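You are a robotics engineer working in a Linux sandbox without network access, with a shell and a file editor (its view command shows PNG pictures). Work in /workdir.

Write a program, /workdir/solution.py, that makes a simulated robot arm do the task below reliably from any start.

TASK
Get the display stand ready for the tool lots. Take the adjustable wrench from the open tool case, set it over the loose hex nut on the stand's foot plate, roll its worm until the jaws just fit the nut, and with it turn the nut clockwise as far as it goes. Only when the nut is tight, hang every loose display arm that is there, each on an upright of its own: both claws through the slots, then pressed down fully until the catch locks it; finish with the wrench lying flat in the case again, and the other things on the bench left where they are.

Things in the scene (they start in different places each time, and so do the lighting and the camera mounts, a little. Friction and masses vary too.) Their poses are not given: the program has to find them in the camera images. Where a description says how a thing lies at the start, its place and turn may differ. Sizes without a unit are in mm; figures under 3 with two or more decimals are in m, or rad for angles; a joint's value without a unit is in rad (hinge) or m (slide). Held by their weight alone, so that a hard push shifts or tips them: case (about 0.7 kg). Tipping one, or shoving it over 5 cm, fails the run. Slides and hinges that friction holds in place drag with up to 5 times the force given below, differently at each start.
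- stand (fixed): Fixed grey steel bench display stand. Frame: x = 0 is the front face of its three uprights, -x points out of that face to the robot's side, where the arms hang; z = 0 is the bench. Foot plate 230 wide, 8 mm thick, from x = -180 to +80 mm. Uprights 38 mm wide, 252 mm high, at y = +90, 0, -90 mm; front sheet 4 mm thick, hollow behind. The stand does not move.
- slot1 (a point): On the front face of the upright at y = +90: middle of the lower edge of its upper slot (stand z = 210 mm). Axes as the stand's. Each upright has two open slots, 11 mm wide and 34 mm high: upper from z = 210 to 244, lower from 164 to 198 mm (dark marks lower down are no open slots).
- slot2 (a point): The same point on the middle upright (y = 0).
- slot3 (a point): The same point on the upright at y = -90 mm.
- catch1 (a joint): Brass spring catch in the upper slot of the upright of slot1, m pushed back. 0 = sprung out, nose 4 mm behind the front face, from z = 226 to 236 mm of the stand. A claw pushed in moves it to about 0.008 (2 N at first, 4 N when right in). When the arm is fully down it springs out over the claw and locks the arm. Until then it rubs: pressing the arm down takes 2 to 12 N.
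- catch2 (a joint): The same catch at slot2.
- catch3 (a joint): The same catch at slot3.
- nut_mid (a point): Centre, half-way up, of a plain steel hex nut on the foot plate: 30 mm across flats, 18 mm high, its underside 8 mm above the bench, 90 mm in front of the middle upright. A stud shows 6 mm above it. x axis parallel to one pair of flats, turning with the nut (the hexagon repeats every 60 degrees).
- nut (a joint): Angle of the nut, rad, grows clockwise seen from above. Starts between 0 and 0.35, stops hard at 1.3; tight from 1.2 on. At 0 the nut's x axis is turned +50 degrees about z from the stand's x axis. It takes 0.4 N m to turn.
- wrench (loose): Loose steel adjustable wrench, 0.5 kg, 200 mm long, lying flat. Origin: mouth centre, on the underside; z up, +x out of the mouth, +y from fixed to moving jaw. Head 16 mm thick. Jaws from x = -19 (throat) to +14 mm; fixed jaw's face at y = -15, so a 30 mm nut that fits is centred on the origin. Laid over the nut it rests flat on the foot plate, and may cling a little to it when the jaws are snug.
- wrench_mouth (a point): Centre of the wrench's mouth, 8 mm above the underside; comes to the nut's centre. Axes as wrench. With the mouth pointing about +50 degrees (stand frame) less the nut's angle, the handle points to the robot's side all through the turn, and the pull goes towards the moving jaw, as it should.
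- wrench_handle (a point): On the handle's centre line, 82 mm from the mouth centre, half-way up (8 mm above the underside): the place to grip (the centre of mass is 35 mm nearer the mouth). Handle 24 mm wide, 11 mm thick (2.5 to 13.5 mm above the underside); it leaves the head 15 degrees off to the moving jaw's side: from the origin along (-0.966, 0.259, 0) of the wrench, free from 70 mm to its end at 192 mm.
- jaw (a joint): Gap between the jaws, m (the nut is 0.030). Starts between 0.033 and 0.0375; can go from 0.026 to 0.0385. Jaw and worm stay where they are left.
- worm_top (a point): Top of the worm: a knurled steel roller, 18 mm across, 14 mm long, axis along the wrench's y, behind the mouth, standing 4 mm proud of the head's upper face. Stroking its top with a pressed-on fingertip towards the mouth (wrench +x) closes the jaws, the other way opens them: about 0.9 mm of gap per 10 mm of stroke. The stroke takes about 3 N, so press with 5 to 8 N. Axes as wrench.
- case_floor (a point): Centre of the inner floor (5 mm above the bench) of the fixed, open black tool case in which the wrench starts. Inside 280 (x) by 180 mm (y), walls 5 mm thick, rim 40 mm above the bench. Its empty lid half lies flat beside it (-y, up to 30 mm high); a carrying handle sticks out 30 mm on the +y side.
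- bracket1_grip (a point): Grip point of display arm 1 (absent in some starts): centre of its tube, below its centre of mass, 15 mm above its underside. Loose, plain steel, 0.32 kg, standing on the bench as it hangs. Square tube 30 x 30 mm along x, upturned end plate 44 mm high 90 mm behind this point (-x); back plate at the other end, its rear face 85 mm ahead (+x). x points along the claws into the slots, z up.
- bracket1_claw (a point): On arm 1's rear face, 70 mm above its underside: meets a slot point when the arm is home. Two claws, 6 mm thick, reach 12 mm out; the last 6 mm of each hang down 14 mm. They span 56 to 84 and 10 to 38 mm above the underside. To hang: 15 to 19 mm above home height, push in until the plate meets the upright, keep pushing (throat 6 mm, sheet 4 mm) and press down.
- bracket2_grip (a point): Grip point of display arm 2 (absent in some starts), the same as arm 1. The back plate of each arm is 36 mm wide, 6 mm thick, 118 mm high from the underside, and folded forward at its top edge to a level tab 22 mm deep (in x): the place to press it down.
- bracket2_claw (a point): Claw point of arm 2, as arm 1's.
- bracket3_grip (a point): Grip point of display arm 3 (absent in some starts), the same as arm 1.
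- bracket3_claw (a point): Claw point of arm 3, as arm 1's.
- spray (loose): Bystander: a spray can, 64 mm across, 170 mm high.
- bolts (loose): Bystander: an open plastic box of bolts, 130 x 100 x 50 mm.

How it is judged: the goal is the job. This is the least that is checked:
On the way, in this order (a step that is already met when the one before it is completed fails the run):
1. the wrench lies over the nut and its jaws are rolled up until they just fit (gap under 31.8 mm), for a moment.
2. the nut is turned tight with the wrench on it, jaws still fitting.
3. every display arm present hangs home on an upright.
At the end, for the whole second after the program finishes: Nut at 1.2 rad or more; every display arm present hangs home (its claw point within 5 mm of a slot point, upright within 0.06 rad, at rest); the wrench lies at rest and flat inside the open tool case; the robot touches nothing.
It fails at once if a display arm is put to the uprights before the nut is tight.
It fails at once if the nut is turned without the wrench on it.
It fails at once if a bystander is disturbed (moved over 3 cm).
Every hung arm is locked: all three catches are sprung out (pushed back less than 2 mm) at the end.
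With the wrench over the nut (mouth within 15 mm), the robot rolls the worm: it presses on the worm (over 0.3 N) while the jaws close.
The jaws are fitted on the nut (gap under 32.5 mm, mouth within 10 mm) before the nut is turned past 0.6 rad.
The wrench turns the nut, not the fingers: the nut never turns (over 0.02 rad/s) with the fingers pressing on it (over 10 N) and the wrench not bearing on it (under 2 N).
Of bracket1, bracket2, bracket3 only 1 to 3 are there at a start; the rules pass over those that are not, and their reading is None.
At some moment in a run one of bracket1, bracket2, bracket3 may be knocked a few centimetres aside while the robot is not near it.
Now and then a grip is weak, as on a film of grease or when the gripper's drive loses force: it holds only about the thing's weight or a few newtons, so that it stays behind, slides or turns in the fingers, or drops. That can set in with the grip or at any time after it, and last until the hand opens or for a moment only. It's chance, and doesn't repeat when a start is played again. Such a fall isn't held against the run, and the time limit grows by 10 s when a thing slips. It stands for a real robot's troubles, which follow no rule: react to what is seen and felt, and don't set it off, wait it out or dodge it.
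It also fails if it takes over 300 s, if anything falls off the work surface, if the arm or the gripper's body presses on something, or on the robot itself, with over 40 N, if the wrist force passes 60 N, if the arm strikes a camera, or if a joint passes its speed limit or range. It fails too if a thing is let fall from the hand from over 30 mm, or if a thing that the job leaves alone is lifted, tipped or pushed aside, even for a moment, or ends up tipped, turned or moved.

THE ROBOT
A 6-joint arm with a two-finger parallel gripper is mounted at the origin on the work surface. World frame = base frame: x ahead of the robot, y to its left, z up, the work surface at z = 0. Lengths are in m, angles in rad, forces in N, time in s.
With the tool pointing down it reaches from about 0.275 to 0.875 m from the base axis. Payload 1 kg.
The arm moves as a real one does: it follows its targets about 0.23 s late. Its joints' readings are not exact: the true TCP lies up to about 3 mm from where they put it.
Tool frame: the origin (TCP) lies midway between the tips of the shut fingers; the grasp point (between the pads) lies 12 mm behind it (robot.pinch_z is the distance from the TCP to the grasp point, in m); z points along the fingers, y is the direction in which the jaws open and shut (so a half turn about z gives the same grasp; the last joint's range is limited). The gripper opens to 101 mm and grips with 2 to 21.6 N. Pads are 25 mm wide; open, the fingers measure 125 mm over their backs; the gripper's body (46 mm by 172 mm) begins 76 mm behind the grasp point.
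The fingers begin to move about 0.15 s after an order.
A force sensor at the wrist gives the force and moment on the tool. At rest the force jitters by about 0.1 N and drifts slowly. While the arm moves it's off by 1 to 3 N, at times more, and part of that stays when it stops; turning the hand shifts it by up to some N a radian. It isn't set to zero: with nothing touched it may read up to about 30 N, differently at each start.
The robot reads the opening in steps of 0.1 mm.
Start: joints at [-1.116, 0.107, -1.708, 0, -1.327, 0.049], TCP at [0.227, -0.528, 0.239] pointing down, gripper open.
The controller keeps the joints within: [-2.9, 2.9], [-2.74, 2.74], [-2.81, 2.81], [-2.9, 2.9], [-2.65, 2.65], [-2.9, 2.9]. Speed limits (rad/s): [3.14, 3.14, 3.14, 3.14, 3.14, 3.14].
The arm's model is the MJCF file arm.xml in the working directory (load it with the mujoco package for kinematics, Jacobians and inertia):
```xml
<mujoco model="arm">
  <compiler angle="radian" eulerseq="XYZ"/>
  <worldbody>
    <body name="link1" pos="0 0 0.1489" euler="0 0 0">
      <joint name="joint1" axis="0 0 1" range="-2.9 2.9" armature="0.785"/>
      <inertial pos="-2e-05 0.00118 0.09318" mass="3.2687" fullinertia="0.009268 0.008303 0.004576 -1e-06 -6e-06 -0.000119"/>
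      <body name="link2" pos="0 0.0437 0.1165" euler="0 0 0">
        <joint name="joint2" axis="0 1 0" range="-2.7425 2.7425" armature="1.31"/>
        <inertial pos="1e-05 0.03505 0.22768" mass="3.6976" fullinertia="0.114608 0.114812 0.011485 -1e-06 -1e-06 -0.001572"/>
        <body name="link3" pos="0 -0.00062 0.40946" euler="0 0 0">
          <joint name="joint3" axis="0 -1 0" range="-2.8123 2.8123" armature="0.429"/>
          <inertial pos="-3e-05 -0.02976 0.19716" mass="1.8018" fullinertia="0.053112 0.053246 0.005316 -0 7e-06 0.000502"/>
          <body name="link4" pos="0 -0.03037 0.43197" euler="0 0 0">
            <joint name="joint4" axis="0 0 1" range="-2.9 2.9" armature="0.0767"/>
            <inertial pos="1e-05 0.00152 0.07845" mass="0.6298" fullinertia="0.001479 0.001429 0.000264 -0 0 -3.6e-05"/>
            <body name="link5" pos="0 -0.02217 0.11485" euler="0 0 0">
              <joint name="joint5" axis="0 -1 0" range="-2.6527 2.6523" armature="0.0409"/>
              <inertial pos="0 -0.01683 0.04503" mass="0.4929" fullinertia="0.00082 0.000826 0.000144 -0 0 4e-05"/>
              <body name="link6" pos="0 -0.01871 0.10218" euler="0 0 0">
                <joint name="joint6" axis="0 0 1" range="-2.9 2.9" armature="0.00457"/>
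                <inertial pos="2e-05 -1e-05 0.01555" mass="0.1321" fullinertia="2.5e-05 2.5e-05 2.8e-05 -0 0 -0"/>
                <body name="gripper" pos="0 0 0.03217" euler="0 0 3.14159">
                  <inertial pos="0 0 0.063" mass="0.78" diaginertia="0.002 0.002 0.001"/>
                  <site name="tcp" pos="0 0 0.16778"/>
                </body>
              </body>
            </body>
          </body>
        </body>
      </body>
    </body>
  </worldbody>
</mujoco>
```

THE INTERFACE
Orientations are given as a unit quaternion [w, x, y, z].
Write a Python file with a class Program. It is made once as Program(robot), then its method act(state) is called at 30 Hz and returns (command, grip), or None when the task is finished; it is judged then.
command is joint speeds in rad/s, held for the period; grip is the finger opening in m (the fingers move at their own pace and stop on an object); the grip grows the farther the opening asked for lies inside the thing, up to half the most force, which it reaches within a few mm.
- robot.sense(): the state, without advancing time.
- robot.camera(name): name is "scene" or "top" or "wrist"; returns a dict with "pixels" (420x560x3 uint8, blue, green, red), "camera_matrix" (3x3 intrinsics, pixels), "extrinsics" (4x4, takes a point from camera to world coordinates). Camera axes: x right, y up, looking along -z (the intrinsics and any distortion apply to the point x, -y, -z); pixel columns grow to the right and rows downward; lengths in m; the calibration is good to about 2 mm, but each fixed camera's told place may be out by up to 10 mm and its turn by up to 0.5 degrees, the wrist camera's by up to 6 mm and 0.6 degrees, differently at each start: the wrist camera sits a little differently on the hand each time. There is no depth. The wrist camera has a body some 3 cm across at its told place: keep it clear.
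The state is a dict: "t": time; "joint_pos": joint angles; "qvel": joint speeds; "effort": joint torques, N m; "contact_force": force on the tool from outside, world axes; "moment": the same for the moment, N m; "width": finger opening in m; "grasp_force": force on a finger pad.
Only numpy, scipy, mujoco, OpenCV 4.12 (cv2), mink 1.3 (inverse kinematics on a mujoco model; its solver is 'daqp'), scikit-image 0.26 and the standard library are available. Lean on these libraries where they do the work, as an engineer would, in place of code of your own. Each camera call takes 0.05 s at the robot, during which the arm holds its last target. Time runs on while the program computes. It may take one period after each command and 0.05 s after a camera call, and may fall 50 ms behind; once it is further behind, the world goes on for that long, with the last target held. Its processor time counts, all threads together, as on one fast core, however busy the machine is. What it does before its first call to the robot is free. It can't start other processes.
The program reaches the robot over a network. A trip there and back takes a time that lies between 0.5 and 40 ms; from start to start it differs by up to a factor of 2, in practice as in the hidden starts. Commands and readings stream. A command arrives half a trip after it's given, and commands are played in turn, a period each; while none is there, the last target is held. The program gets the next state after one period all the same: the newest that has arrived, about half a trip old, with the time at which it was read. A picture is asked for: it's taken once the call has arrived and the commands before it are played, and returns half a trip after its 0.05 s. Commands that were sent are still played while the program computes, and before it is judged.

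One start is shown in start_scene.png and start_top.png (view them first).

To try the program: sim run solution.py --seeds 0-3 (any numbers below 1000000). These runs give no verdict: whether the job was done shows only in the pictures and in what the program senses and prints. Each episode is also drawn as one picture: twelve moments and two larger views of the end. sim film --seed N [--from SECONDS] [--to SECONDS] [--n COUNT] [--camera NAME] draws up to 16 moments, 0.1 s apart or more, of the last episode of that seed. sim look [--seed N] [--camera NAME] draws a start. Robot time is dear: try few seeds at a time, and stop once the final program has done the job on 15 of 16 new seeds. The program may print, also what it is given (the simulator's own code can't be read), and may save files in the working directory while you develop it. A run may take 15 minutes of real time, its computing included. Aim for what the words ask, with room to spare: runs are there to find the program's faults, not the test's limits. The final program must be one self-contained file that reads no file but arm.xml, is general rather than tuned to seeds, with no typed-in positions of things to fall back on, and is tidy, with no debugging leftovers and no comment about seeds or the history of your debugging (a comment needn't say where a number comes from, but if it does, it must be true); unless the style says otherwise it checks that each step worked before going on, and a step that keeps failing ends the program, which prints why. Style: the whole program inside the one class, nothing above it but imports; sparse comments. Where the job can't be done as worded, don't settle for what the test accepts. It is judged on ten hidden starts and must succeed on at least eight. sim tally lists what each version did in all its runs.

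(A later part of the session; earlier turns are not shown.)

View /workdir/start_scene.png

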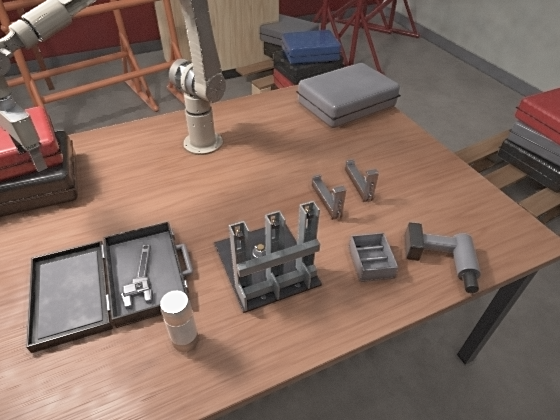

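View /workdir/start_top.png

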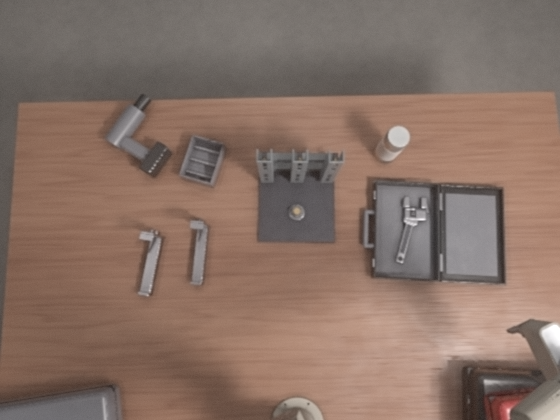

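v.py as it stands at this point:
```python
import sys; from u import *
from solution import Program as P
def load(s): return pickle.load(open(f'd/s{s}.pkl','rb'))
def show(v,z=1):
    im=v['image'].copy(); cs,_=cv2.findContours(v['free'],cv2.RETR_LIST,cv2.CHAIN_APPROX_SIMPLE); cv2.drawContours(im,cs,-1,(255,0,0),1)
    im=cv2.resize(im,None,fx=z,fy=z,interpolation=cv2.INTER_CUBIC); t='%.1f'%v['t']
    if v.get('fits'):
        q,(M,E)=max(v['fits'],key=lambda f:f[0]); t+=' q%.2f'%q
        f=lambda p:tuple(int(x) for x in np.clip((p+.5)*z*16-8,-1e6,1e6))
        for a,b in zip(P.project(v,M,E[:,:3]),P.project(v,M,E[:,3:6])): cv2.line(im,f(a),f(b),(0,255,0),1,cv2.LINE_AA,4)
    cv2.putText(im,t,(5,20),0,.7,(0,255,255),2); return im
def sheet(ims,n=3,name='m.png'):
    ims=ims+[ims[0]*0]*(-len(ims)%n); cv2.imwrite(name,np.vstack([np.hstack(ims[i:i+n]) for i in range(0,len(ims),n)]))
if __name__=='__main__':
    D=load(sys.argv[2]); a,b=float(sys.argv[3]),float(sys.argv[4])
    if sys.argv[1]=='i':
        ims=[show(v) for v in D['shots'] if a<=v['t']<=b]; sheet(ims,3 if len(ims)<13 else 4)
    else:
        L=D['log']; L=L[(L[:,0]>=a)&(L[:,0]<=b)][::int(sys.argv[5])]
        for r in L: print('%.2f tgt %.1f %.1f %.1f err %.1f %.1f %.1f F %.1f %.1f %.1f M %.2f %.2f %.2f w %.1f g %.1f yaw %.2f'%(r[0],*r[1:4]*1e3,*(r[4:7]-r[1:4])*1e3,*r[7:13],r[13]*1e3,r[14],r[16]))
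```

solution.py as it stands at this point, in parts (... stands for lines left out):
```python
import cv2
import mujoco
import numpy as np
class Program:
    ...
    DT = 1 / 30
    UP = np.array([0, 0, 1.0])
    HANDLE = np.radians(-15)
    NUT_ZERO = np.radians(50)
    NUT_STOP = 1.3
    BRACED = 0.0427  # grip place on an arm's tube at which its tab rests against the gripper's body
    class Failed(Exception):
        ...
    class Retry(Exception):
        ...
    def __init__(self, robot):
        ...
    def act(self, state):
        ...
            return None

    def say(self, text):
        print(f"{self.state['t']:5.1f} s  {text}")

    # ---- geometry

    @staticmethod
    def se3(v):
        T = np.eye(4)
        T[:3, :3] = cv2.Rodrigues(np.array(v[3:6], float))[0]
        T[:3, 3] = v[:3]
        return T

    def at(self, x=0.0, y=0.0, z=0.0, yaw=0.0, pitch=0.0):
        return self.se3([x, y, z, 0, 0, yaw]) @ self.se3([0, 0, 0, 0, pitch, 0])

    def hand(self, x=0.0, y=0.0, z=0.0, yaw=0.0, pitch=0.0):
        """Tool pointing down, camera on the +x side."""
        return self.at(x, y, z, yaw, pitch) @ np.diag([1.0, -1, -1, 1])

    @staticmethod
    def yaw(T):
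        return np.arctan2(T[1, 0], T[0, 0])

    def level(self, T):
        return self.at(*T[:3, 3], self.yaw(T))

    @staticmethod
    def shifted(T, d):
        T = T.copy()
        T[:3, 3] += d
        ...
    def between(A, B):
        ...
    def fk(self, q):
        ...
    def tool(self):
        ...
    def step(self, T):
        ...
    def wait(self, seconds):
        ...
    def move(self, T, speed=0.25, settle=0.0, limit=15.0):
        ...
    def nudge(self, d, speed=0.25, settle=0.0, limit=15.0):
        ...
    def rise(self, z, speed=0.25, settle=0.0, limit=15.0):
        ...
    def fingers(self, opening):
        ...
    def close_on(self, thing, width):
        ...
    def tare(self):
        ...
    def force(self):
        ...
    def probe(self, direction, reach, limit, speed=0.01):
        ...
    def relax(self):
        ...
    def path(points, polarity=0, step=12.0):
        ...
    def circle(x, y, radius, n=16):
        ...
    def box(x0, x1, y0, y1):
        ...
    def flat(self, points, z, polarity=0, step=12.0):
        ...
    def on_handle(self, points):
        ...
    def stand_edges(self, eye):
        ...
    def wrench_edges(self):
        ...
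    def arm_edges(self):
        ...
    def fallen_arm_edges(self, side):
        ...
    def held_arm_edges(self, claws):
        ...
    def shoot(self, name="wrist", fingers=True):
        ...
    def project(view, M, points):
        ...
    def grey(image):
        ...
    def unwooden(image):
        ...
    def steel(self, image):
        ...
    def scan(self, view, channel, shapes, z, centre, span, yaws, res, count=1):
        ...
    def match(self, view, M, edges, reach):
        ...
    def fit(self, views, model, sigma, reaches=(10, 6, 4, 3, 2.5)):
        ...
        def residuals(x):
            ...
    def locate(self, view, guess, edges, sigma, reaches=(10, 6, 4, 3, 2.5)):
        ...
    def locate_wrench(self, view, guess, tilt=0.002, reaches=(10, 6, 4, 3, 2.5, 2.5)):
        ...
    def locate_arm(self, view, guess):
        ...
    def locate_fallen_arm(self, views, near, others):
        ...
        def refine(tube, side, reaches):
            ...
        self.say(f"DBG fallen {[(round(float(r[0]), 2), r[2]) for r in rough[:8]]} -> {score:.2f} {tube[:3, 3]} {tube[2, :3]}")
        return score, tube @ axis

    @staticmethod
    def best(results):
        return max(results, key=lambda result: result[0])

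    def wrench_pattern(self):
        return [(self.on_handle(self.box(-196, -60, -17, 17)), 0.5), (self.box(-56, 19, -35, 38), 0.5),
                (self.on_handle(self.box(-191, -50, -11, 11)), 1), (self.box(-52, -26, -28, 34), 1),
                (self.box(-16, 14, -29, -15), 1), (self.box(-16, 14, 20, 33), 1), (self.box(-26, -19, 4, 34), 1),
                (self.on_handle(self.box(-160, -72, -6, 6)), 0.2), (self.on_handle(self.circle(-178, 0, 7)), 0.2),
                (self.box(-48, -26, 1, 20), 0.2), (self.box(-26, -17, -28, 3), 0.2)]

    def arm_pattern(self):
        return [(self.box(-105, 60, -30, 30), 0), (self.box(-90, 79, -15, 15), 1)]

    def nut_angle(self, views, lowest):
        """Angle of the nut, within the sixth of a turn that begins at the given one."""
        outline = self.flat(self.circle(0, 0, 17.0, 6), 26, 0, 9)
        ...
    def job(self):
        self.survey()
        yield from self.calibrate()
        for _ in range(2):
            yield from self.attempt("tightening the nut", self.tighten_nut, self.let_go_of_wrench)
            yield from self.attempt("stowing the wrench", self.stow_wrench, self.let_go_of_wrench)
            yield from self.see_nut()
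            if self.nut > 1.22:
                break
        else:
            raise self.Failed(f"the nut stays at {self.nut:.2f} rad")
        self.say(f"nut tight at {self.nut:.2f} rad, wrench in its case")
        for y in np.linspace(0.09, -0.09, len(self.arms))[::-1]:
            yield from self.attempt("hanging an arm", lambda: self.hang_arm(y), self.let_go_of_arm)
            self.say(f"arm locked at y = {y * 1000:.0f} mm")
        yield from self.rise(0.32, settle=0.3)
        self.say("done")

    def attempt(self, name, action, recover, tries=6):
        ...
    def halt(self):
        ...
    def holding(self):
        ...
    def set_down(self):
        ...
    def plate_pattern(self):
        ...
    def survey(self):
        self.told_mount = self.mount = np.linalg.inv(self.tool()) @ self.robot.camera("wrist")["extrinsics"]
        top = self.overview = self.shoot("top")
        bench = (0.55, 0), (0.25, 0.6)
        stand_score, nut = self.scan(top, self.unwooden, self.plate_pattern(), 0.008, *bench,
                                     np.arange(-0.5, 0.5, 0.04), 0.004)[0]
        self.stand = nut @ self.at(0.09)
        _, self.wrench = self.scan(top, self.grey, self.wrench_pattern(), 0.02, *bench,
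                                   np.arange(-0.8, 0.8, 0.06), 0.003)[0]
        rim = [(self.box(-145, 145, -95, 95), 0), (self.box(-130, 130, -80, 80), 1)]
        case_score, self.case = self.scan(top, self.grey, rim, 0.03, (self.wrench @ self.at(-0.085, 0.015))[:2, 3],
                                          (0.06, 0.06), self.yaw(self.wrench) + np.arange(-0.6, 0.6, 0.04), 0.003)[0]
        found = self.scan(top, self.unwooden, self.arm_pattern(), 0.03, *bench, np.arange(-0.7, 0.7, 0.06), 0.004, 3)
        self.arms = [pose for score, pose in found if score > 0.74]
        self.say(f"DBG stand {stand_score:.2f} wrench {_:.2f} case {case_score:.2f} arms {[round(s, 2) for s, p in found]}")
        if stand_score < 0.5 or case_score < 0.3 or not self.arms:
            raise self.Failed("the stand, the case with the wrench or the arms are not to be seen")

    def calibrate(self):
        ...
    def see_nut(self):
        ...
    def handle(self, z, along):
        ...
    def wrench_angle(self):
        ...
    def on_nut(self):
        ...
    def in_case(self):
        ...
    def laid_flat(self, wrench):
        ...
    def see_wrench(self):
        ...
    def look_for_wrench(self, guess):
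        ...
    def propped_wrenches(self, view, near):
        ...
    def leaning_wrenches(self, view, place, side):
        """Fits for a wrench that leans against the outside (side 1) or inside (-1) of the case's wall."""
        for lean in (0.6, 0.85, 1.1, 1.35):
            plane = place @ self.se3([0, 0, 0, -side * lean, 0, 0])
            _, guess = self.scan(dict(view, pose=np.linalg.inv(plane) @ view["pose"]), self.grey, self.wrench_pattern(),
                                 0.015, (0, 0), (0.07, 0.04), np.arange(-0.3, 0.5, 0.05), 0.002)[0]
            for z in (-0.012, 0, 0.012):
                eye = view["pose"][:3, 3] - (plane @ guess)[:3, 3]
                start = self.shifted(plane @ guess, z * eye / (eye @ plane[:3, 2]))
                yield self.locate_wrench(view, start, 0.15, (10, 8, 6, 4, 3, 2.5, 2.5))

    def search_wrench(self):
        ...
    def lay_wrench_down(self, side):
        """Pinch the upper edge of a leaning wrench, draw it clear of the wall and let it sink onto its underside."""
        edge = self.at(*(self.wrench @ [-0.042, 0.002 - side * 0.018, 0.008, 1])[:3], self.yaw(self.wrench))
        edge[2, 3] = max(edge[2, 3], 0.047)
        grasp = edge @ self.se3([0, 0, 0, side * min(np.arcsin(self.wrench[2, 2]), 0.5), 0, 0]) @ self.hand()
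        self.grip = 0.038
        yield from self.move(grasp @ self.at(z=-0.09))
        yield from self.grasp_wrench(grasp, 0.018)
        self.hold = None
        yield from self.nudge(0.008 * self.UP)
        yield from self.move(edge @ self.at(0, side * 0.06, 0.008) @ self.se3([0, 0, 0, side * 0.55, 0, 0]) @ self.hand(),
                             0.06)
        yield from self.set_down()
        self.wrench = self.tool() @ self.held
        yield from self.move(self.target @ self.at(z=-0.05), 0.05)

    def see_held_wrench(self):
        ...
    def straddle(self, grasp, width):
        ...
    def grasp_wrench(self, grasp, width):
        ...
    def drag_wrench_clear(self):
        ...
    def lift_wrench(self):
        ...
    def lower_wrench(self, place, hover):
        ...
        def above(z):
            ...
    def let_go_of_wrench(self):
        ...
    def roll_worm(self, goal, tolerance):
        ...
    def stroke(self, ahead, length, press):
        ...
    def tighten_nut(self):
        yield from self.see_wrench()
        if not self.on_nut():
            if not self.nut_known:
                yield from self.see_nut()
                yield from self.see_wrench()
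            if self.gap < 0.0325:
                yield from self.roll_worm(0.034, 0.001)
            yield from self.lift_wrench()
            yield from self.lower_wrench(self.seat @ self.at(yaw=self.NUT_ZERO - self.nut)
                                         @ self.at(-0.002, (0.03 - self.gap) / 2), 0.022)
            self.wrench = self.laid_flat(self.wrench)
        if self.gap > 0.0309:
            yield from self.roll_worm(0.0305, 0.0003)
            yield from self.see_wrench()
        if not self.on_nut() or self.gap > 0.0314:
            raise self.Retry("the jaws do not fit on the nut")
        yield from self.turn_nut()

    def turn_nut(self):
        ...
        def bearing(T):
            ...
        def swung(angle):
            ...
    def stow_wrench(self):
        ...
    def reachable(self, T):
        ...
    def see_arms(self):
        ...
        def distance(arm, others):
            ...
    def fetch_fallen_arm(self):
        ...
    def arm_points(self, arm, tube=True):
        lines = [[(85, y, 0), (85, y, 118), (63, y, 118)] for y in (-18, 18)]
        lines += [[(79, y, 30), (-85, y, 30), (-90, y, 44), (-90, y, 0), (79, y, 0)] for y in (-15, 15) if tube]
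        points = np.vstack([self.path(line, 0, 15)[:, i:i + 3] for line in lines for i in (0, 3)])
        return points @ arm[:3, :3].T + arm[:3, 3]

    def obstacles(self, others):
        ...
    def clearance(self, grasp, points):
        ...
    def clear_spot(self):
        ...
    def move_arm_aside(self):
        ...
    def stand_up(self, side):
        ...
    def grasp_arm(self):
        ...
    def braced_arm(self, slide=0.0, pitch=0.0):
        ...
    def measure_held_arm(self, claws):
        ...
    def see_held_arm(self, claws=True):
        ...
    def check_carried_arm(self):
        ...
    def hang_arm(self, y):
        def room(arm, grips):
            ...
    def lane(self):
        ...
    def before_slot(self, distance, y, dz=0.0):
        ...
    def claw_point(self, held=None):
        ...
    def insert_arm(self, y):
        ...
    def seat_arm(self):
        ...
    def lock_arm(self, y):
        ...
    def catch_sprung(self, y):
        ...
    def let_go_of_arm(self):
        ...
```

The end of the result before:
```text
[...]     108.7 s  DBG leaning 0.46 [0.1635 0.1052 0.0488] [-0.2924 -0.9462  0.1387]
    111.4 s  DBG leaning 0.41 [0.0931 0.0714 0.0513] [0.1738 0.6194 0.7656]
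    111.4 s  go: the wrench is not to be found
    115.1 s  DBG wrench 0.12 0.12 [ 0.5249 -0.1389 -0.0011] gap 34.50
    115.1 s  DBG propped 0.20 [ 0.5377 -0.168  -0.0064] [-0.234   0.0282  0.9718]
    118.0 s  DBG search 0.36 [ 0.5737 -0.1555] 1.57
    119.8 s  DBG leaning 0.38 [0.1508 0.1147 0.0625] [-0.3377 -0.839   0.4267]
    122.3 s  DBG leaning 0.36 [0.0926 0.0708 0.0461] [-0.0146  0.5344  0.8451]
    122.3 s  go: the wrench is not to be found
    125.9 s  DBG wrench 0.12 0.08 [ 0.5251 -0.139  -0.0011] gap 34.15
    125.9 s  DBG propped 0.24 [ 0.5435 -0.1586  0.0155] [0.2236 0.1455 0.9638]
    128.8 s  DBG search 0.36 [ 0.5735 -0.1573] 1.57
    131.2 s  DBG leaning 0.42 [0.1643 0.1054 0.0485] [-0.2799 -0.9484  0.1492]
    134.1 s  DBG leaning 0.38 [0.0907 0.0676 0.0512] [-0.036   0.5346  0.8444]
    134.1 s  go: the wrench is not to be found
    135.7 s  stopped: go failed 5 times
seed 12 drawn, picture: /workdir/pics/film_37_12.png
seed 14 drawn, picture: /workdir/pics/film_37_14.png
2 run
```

```bash
cd /workdir && python v.py i 14 95 101
```

View /workdir/m.png

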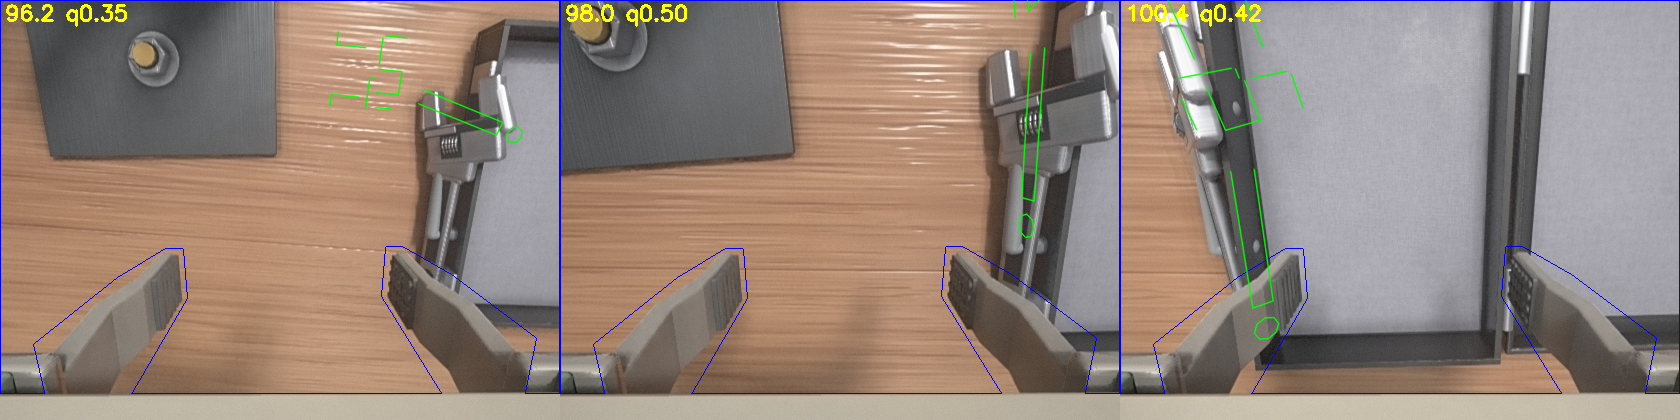

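```bash
cd /workdir && sed -i 's/0.015, (0, 0), (0.07, 0.04), np.arange(-0.3, 0.5, 0.05), 0.002)/0.015, (0, 0), (0.03, 0.04), np.arange(-0.3, 0.5, 0.05), 0.002)/' solution.py && cat > t10.py <<'E'
from v import *
p=P.__new__(P); p.gap=.0345
for s,ts in ((14,(32.0,98.0,108.7)),(12,(91.0,104.7))):
    D=load(s); top=[v for v in D['shots'] if v['name']=='top'][0]
    top=dict(top,image=top['image'].astype(np.float32))
    _,w=p.scan(top,p.grey,p.wrench_pattern(),.02,(.55,0),(.25,.6),np.arange(-.8,.8,.06),.003)[0]
    rim=[(p.box(-145,145,-95,95),0),(p.box(-130,130,-80,80),1)]
    _,case=p.scan(top,p.grey,rim,.03,(w@p.at(-.085,.015))[:2,3],(.06,.06),p.yaw(w)+np.arange(-.6,.6,.04),.003)[0]
    for t in ts:
        v=min(D['shots'],key=lambda v:abs(v['t']-t)); v=dict(v,image=v['image'].astype(np.float32))
        r=list(p.leaning_wrenches(v,case@p.at(.085,.125,.025),1)); q,w,g=p.best(r)
        print(s,t,[round(a[0],2) for a in r],(np.linalg.inv(case)@w)[:3,3].round(3),w[2,:3].round(2))
E
python t10.py
```

```text
14 32.0 [np.float64(1.0), np.float64(0.98), np.float64(0.96), np.float64(0.9), np.float64(0.91), np.float64(0.85), np.float64(0.8), np.float64(0.8), np.float64(0.75), np.float64(0.78), np.float64(0.75), np.float64(0.6)] [0.086 0.105 0.022] [-0.08 -0.66  0.74]
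14 98.0 [np.float64(0.26), np.float64(0.27), np.float64(0.26), np.float64(0.21), np.float64(0.26), np.float64(0.26), np.float64(0.22), np.float64(0.33), np.float64(0.35), np.float64(0.36), np.float64(0.39), np.float64(0.27)] [0.072 0.121 0.026] [-0.45 -0.88  0.11]
14 108.7 [np.float64(0.26), np.float64(0.32), np.float64(0.29), np.float64(0.29), np.float64(0.24), np.float64(0.26), np.float64(0.3), np.float64(0.33), np.float64(0.38), np.float64(0.41), np.float64(0.39), np.float64(0.32)] [0.073 0.114 0.009] [-0.44 -0.88  0.15]
12 91.0 [np.float64(0.98), np.float64(0.98), np.float64(0.98), np.float64(1.0), np.float64(1.0), np.float64(0.75), np.float64(0.7), np.float64(0.71), np.float64(0.73), np.float64(0.29), np.float64(0.2), np.float64(0.33)] [0.086 0.094 0.023] [-0.09 -0.69  0.72]
12 104.7 [np.float64(1.0), np.float64(1.0), np.float64(1.0), np.float64(0.81), np.float64(0.74), np.float64(0.56), np.float64(0.7), np.float64(0.74), np.float64(0.7), np.float64(0.35), np.float64(0.4), np.float64(0.28)] [0.085 0.093 0.022] [-0.08 -0.67  0.74]
```

```bash
cd /workdir && python - <<'E'
s=open('solution.py').read()
a=s.index("    def wrench_pattern(self):"); b=s.index("    def arm_pattern(self):")
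s=s[:a]+'''    def head_pattern(self):
        return [(self.box(-56, 19, -35, 38), 0.5), (self.box(-52, -26, -28, 34), 1), (self.box(-16, 14, -29, -15), 1),
                (self.box(-16, 14, 20, 33), 1), (self.box(-26, -19, 4, 34), 1), (self.box(-48, -26, 1, 20), 0.2),
                (self.box(-26, -17, -28, 3), 0.2)]

    def wrench_pattern(self):
        return [(self.on_handle(self.box(-196, -60, -17, 17)), 0.5), *self.head_pattern(),
                (self.on_handle(self.box(-191, -50, -11, 11)), 1), (self.on_handle(self.box(-160, -72, -6, 6)), 0.2),
                (self.on_handle(self.circle(-178, 0, 7)), 0.2)]

'''+s[b:]
s=s.replace('for lean in (0.6, 0.85, 1.1, 1.35):','for lean in (0.3, 0.55, 0.8, 1.05, 1.3):')
s=s.replace('''@ view["pose"]), self.grey, self.wrench_pattern(),
                                 0.015, (0, 0), (0.03, 0.04)''','''@ view["pose"]), self.grey, self.head_pattern(),
                                 0.015, (0, 0), (0.04, 0.06)''')
open('solution.py','w').write(s)
E
python t10.py | sed 's/np.float64//g'
```

```text
14 32.0 [(0.43), (0.41), (0.44), (0.44), (0.44), (0.44), (0.38), (0.4), (0.51), (0.8), (0.8), (0.75), (0.33), (0.38), (0.28)] [0.084 0.108 0.039] [-0.13 -0.83  0.54]
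14 98.0 [(0.35), (0.33), (0.32), (0.35), (0.33), (0.33), (0.31), (0.23), (0.29), (0.4), (0.4), (0.35), (0.38), (0.33), (0.42)] [0.12  0.125 0.081] [-0.34 -0.89  0.31]
14 108.7 [(0.31), (0.31), (0.31), (0.24), (0.3), (0.32), (0.32), (0.29), (0.28), (0.23), (0.28), (0.35), (0.34), (0.35), (0.36)] [0.12  0.125 0.082] [-0.35 -0.89  0.3 ]
12 91.0 [(0.83), (0.83), (0.81), (0.98), (0.98), (0.98), (1.0), (1.0), (0.77), (0.72), (0.71), (0.73), (0.43), (0.38), (0.44)] [0.086 0.094 0.023] [-0.09 -0.69  0.72]
12 104.7 [(0.75), (0.85), (0.73), (1.0), (1.0), (0.98), (1.0), (1.0), (0.96), (0.7), (0.72), (0.74), (0.41), (0.35), (0.33)] [0.085 0.093 0.021] [-0.08 -0.66  0.75]
```

```bash
cd /workdir && python - <<'E'
import re
s=open('solution.py').read()
o=open('bak1.py').read()
a=s.index("    def head_pattern(self):"); b=s.index("    def arm_pattern(self):")
s=s[:a]+o[o.index("    def wrench_pattern(self):"):o.index("    def arm_pattern(self):")]+s[b:]
s=s.replace('for lean in (0.3, 0.55, 0.8, 1.05, 1.3):','for lean in (0.6, 0.85, 1.1, 1.35):')
s=s.replace('''self.head_pattern(),
                                 0.015, (0, 0), (0.04, 0.06)''','''self.wrench_pattern(),
                                 0.015, (0, 0), (0.03, 0.04)''')
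open('with_dbg.py','w').write(s)
s=''.join(l for l in s.splitlines(True) if 'DBG' not in l)
open('solution.py','w').write(s)
E
awk 'length>120{print FILENAME": "FNR": "length": "$0}' solution.py; python -m pyflakes solution.py 2>&1 | head; for f in $(grep -o 'def [a-z_0-9]*' solution.py | cut -c5-); do n=$(grep -c "\b$f\b" solution.py); [ $n -lt 2 ] && echo unused $f; done; grep -n "#" solution.py
```

```text
solution.py: 409: 124:         rough = [refine(bar @ self.at(0, 0, z, turn, pitch) @ self.se3([x, 0, 0, side * np.pi / 2, 0, 0]), side, (12, 8, 5))
solution.py: 643: 126:         quality, guess, _ = self.best([self.locate_wrench(view, self.shifted(guess, 0.005 * self.UP), 0.15, (5, 4, 3, 2.5, 2))
solution.py: 672: 122:         yield from self.move(edge @ self.at(0, side * 0.06, 0.008) @ self.se3([0, 0, 0, side * 0.55, 0, 0]) @ self.hand(),
solution.py: 933: 124:         return np.vstack([uprights @ self.stand[:3, :3].T + self.stand[:3, 3], rim @ self.case[:3, :3].T + self.case[:3, 3]]
solution.py: 978: 126:                     options.append((min(room, 0.012) + 0.05 * x - 0.006 * abs(roll) + 0.002 * pitch, room, roll, grip, grasp))
solution.py: 1055: 122:         return np.linalg.inv(self.hand(self.BRACED, 0, 0.0035)) @ tab @ self.at(z=slide, pitch=pitch) @ np.linalg.inv(tab)
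solution.py: 1064: 121:             x, quality = self.fit([view], lambda x: [(M @ self.braced_arm(slide + x[0], x[1]) @ self.at(y=x[2]), edges)],
unused __init__
unused act
14:    BRACED = 0.0427  # grip place on an arm's tube at which its tab rests against the gripper's body
52:    # ---- geometry
96:    # ---- motion
179:    # ---- shape models: rows of (start, end, polarity), polarity +1 if brighter on the left
256:    # ---- vision
450:    # ---- the job
555:    # ---- the wrench
827:        # The arm gives way under the load, so the hand's own turn follows the handle's measured swing.
870:    # ---- the display arms
991:        # Gripped aslant, the tube stays a little askew between the pads, which shows in the opening.
```

```bash
cd /workdir && python - <<'E'
s=open('solution.py').read()
def r(a,b):
    global s
    assert s.count(a)==1,a
    s=s.replace(a,b)
r('''    def hand(self, x=0.0''','''    def roll(self, angle):
        return self.se3([0, 0, 0, angle, 0, 0])

    def hand(self, x=0.0''')
r("@ self.se3([x, 0, 0, side * np.pi / 2, 0, 0]), side,","@ self.at(x) @ self.roll(side * np.pi / 2), side,")
import re
s=re.sub(r"self\.se3\(\[0, 0, 0, ((?!angle)[^\[\]\n]*?(?:\[2, 2\][^\[\]\n]*?)?), 0, 0\]\)",r"self.roll(\1)",s)
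r('''        quality, guess, _ = self.best([self.locate_wrench(view, self.shifted(guess, 0.005 * self.UP), 0.15, (5, 4, 3, 2.5, 2))
                                       for _, guess in found])''','''        quality, guess, _ = self.best(self.locate_wrench(view, guess @ self.at(z=0.005), 0.15, (5, 4, 3, 2.5, 2))
                                      for _, guess in found)''')
r('''@ self.hand(),
                             0.06)''','''@ self.hand(), 0.06)''')
r('''        return np.vstack([uprights @ self.stand[:3, :3].T + self.stand[:3, 3], rim @ self.case[:3, :3].T + self.case[:3, 3]]
                         + [self.arm_points(arm) for arm in others + self.hung])''','''        return np.vstack([self.placed(self.stand, uprights), self.placed(self.case, rim)]
                         + [self.arm_points(arm) for arm in others + self.hung])''')
r("return points @ arm[:3, :3].T + arm[:3, 3]","return self.placed(arm, points)")
r('''    @staticmethod
    def between(A, B):''','''    @staticmethod
    def placed(T, points):
        return points @ T[:3, :3].T + T[:3, 3]

    @staticmethod
    def between(A, B):''')
r('''                    options.append((min(room, 0.012) + 0.05 * x - 0.006 * abs(roll) + 0.002 * pitch, room, roll, grip, grasp))''','''                    merit = min(room, 0.012) + 0.05 * x - 0.006 * abs(roll) + 0.002 * pitch
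                    options.append((merit, room, roll, grip, grasp))''')
r('''        return np.linalg.inv(self.hand(self.BRACED, 0, 0.0035)) @ tab @ self.at(z=slide, pitch=pitch) @ np.linalg.inv(tab)''','''        moved = tab @ self.at(z=slide, pitch=pitch) @ np.linalg.inv(tab)
        return np.linalg.inv(self.hand(self.BRACED, 0, 0.0035)) @ moved''')
r('''            x, quality = self.fit([view], lambda x: [(M @ self.braced_arm(slide + x[0], x[1]) @ self.at(y=x[2]), edges)],
                                  [0.003, 0.02 if claws else 1e-4, 0.0005], (20, 14, 10, 7))''','''            x, quality = self.fit(
                [view], lambda x: [(M @ self.braced_arm(slide + x[0], x[1]) @ self.at(y=x[2]), edges)],
                [0.003, 0.02 if claws else 1e-4, 0.0005], (20, 14, 10, 7))''')
r('''        self.say(f"nut tight''','''        self.say(f"nut tight''')
r('''        yield from self.turn_nut()''','''        self.say(f"jaws fitted, gap {self.gap * 1000:.1f} mm")
        yield from self.turn_nut()''')
r('''        if stand_score < 0.5 or case_score < 0.3 or not self.arms:
            raise self.Failed("the stand, the case with the wrench or the arms are not to be seen")
''','''        if stand_score < 0.5 or case_score < 0.3 or not self.arms:
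            raise self.Failed("the stand, the case with the wrench or the arms are not to be seen")
        self.say(f"loose arms: {len(self.arms)}")
''')
open('solution.py','w').write(s)
E
grep -n "self.roll(\|se3(\[0, 0, 0" solution.py; awk 'length>120{print FNR": "length": "$0}' solution.py; time sim run solution.py --seeds 100-103
```

```text
62:        return self.se3([x, y, z, 0, 0, yaw]) @ self.se3([0, 0, 0, 0, pitch, 0])
65:        return self.se3([0, 0, 0, angle, 0, 0])
416:        rough = [refine(bar @ self.at(0, 0, z, turn, pitch) @ self.at(x) @ self.roll(side * np.pi / 2), side, (12, 8, 5))
628:                start = self.shifted(guess, z * self.UP) @ middle @ self.se3([0, 0, 0, roll, pitch, 0])
634:            plane = place @ self.roll(-side * lean)
674:        grasp = edge @ self.roll(side * min(np.arcsin(self.wrench[2, 2]), 0.5)) @ self.hand()
680:        yield from self.move(edge @ self.at(0, side * 0.06, 0.008) @ self.roll(side * 0.55) @ self.hand(), 0.06)
976:        from_tube = self.roll(side * np.pi / 2) @ self.at(z=-0.015)
984:                    grasp = tube @ self.roll(roll) @ grip
1002:        self.held = np.linalg.inv(grip) @ self.roll(askew) @ from_tube
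1032:            rolled = arm @ edge @ self.roll(-side * 1.52 * u * u * (3 - 2 * u)) @ np.linalg.inv(edge)
416: 121:         rough = [refine(bar @ self.at(0, 0, z, turn, pitch) @ self.at(x) @ self.roll(side * np.pi / 2), side, (12, 8, 5))
seed 100: ran (179.56 s, 2.17 s of it while the program computed)
  peaks (forces smoothed over 0.04 s; joint_speed as a share of its limit): {'wrist_N': 23.45, 'joint_speed': 0.69}
  printed:
      0.0 s  loose arms: 3
     43.5 s  jaws fitted, gap 30.6 mm
     85.1 s  nut tight at 1.31 rad, wrench in its case
    113.0 s  arm locked at y = -90 mm
    138.4 s  arm locked at y = 0 mm
    148.0 s  hanging an arm: the arm has moved in the fingers
    177.3 s  arm locked at y = 90 mm
    178.2 s  done
seed 101: ran (184.22 s, 2.86 s of it while the program computed)
  peaks (forces smoothed over 0.04 s; joint_speed as a share of its limit): {'wrist_N': 23.48, 'joint_speed': 0.69}
  printed:
      0.0 s  loose arms: 3
     55.7 s  jaws fitted, gap 30.2 mm
     83.5 s  stowing the wrench: the grip has slipped
    104.4 s  nut tight at 1.30 rad, wrench in its case
    131.8 s  arm locked at y = -90 mm
    156.8 s  arm locked at y = 0 mm
    182.0 s  arm locked at y = 90 mm
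    182.9 s  done
seed 102: ran (111.2 s, 2.15 s of it while the program computed)
  peaks (forces smoothed over 0.04 s; joint_speed as a share of its limit): {'wrist_N': 23.64, 'joint_speed': 0.69}
  printed:
      0.0 s  loose arms: 1
     42.5 s  jaws fitted, gap 30.2 mm
     84.0 s  nut tight at 1.30 rad, wrench in its case
    109.0 s  arm locked at y = 90 mm
    109.9 s  done
seed 103: ran (129.92 s, 2.96 s of it while the program computed)
  peaks (forces smoothed over 0.04 s; joint_speed as a share of its limit): {'wrist_N': 22.96, 'joint_speed': 0.69}
  printed:
      0.0 s  loose arms: 1
     47.4 s  jaws fitted, gap 30.4 mm
     75.0 s  stowing the wrench: the grip has slipped
     82.1 s  stowing the wrench: the grip has slipped
    103.3 s  nut tight at 1.30 rad, wrench in its case
    127.7 s  arm locked at y = 90 mm
    128.6 s  done
seed 100 drawn, picture: /workdir/pics/film_41_100.png
seed 101 drawn, picture: /workdir/pics/film_41_101.png
seed 102 drawn, picture: /workdir/pics/film_41_102.png
seed 103 drawn, picture: /workdir/pics/film_41_103.png
4 run

real	3m58.351s
user	0m0.052s
sys	0m0.005s
```

```bash
cd /workdir && sim film --seed 103 --from 73.4 --to 82.4 --n 16 --camera wrist; sim film --seed 101 --from 82 --to 84.4 --n 8 --camera wrist
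```

View /workdir/pics/film_41_100.png

```text
picture: /workdir/pics/part_5_103.png
picture: /workdir/pics/part_6_101.png
```

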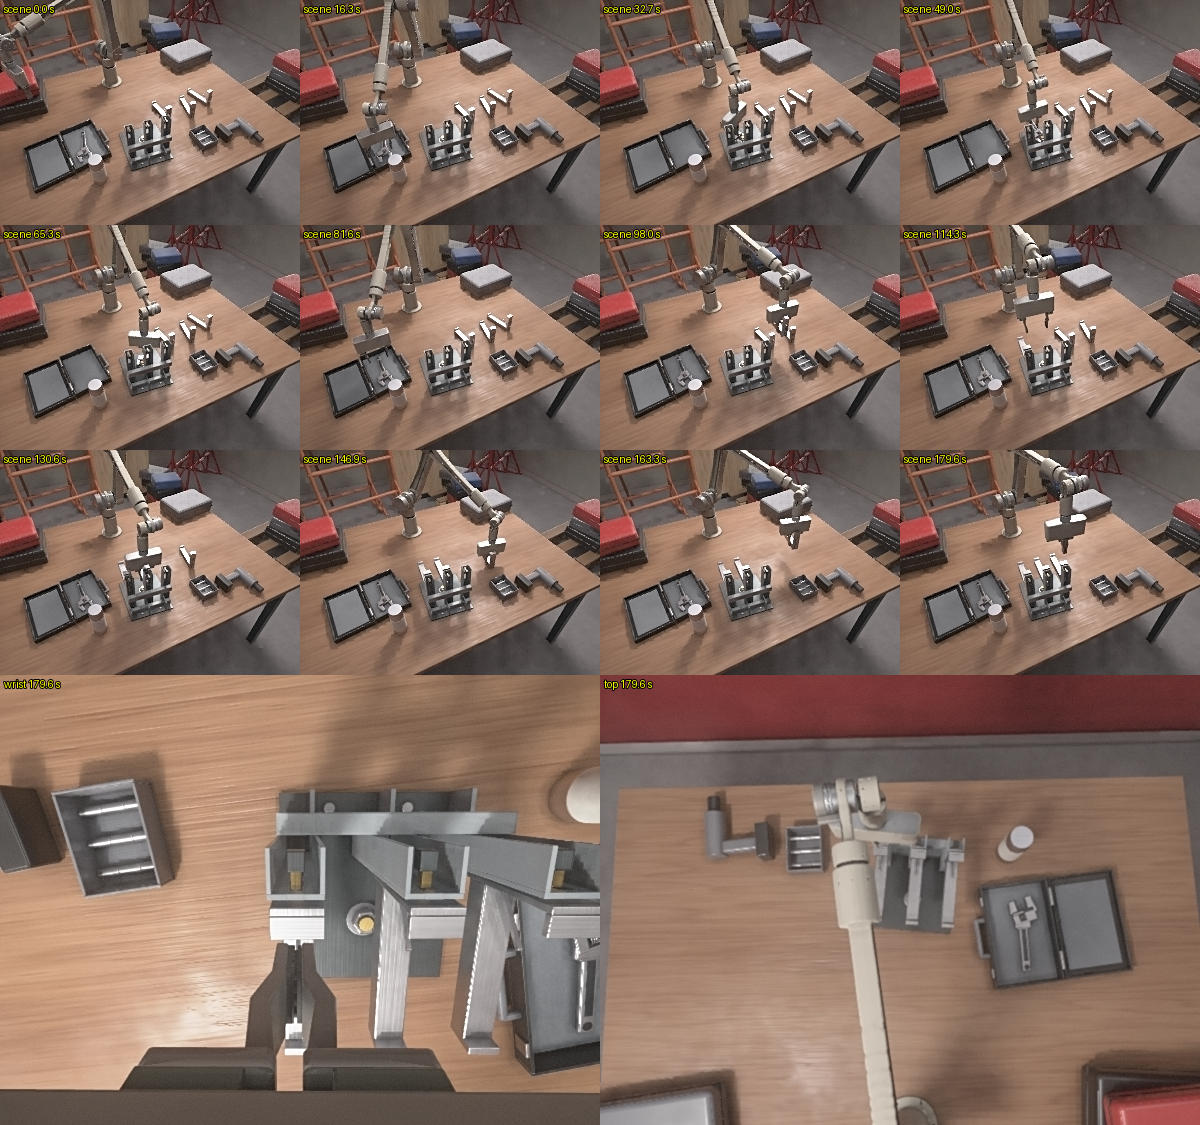

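View /workdir/pics/part_5_103.png

View /workdir/pics/part_6_101.png

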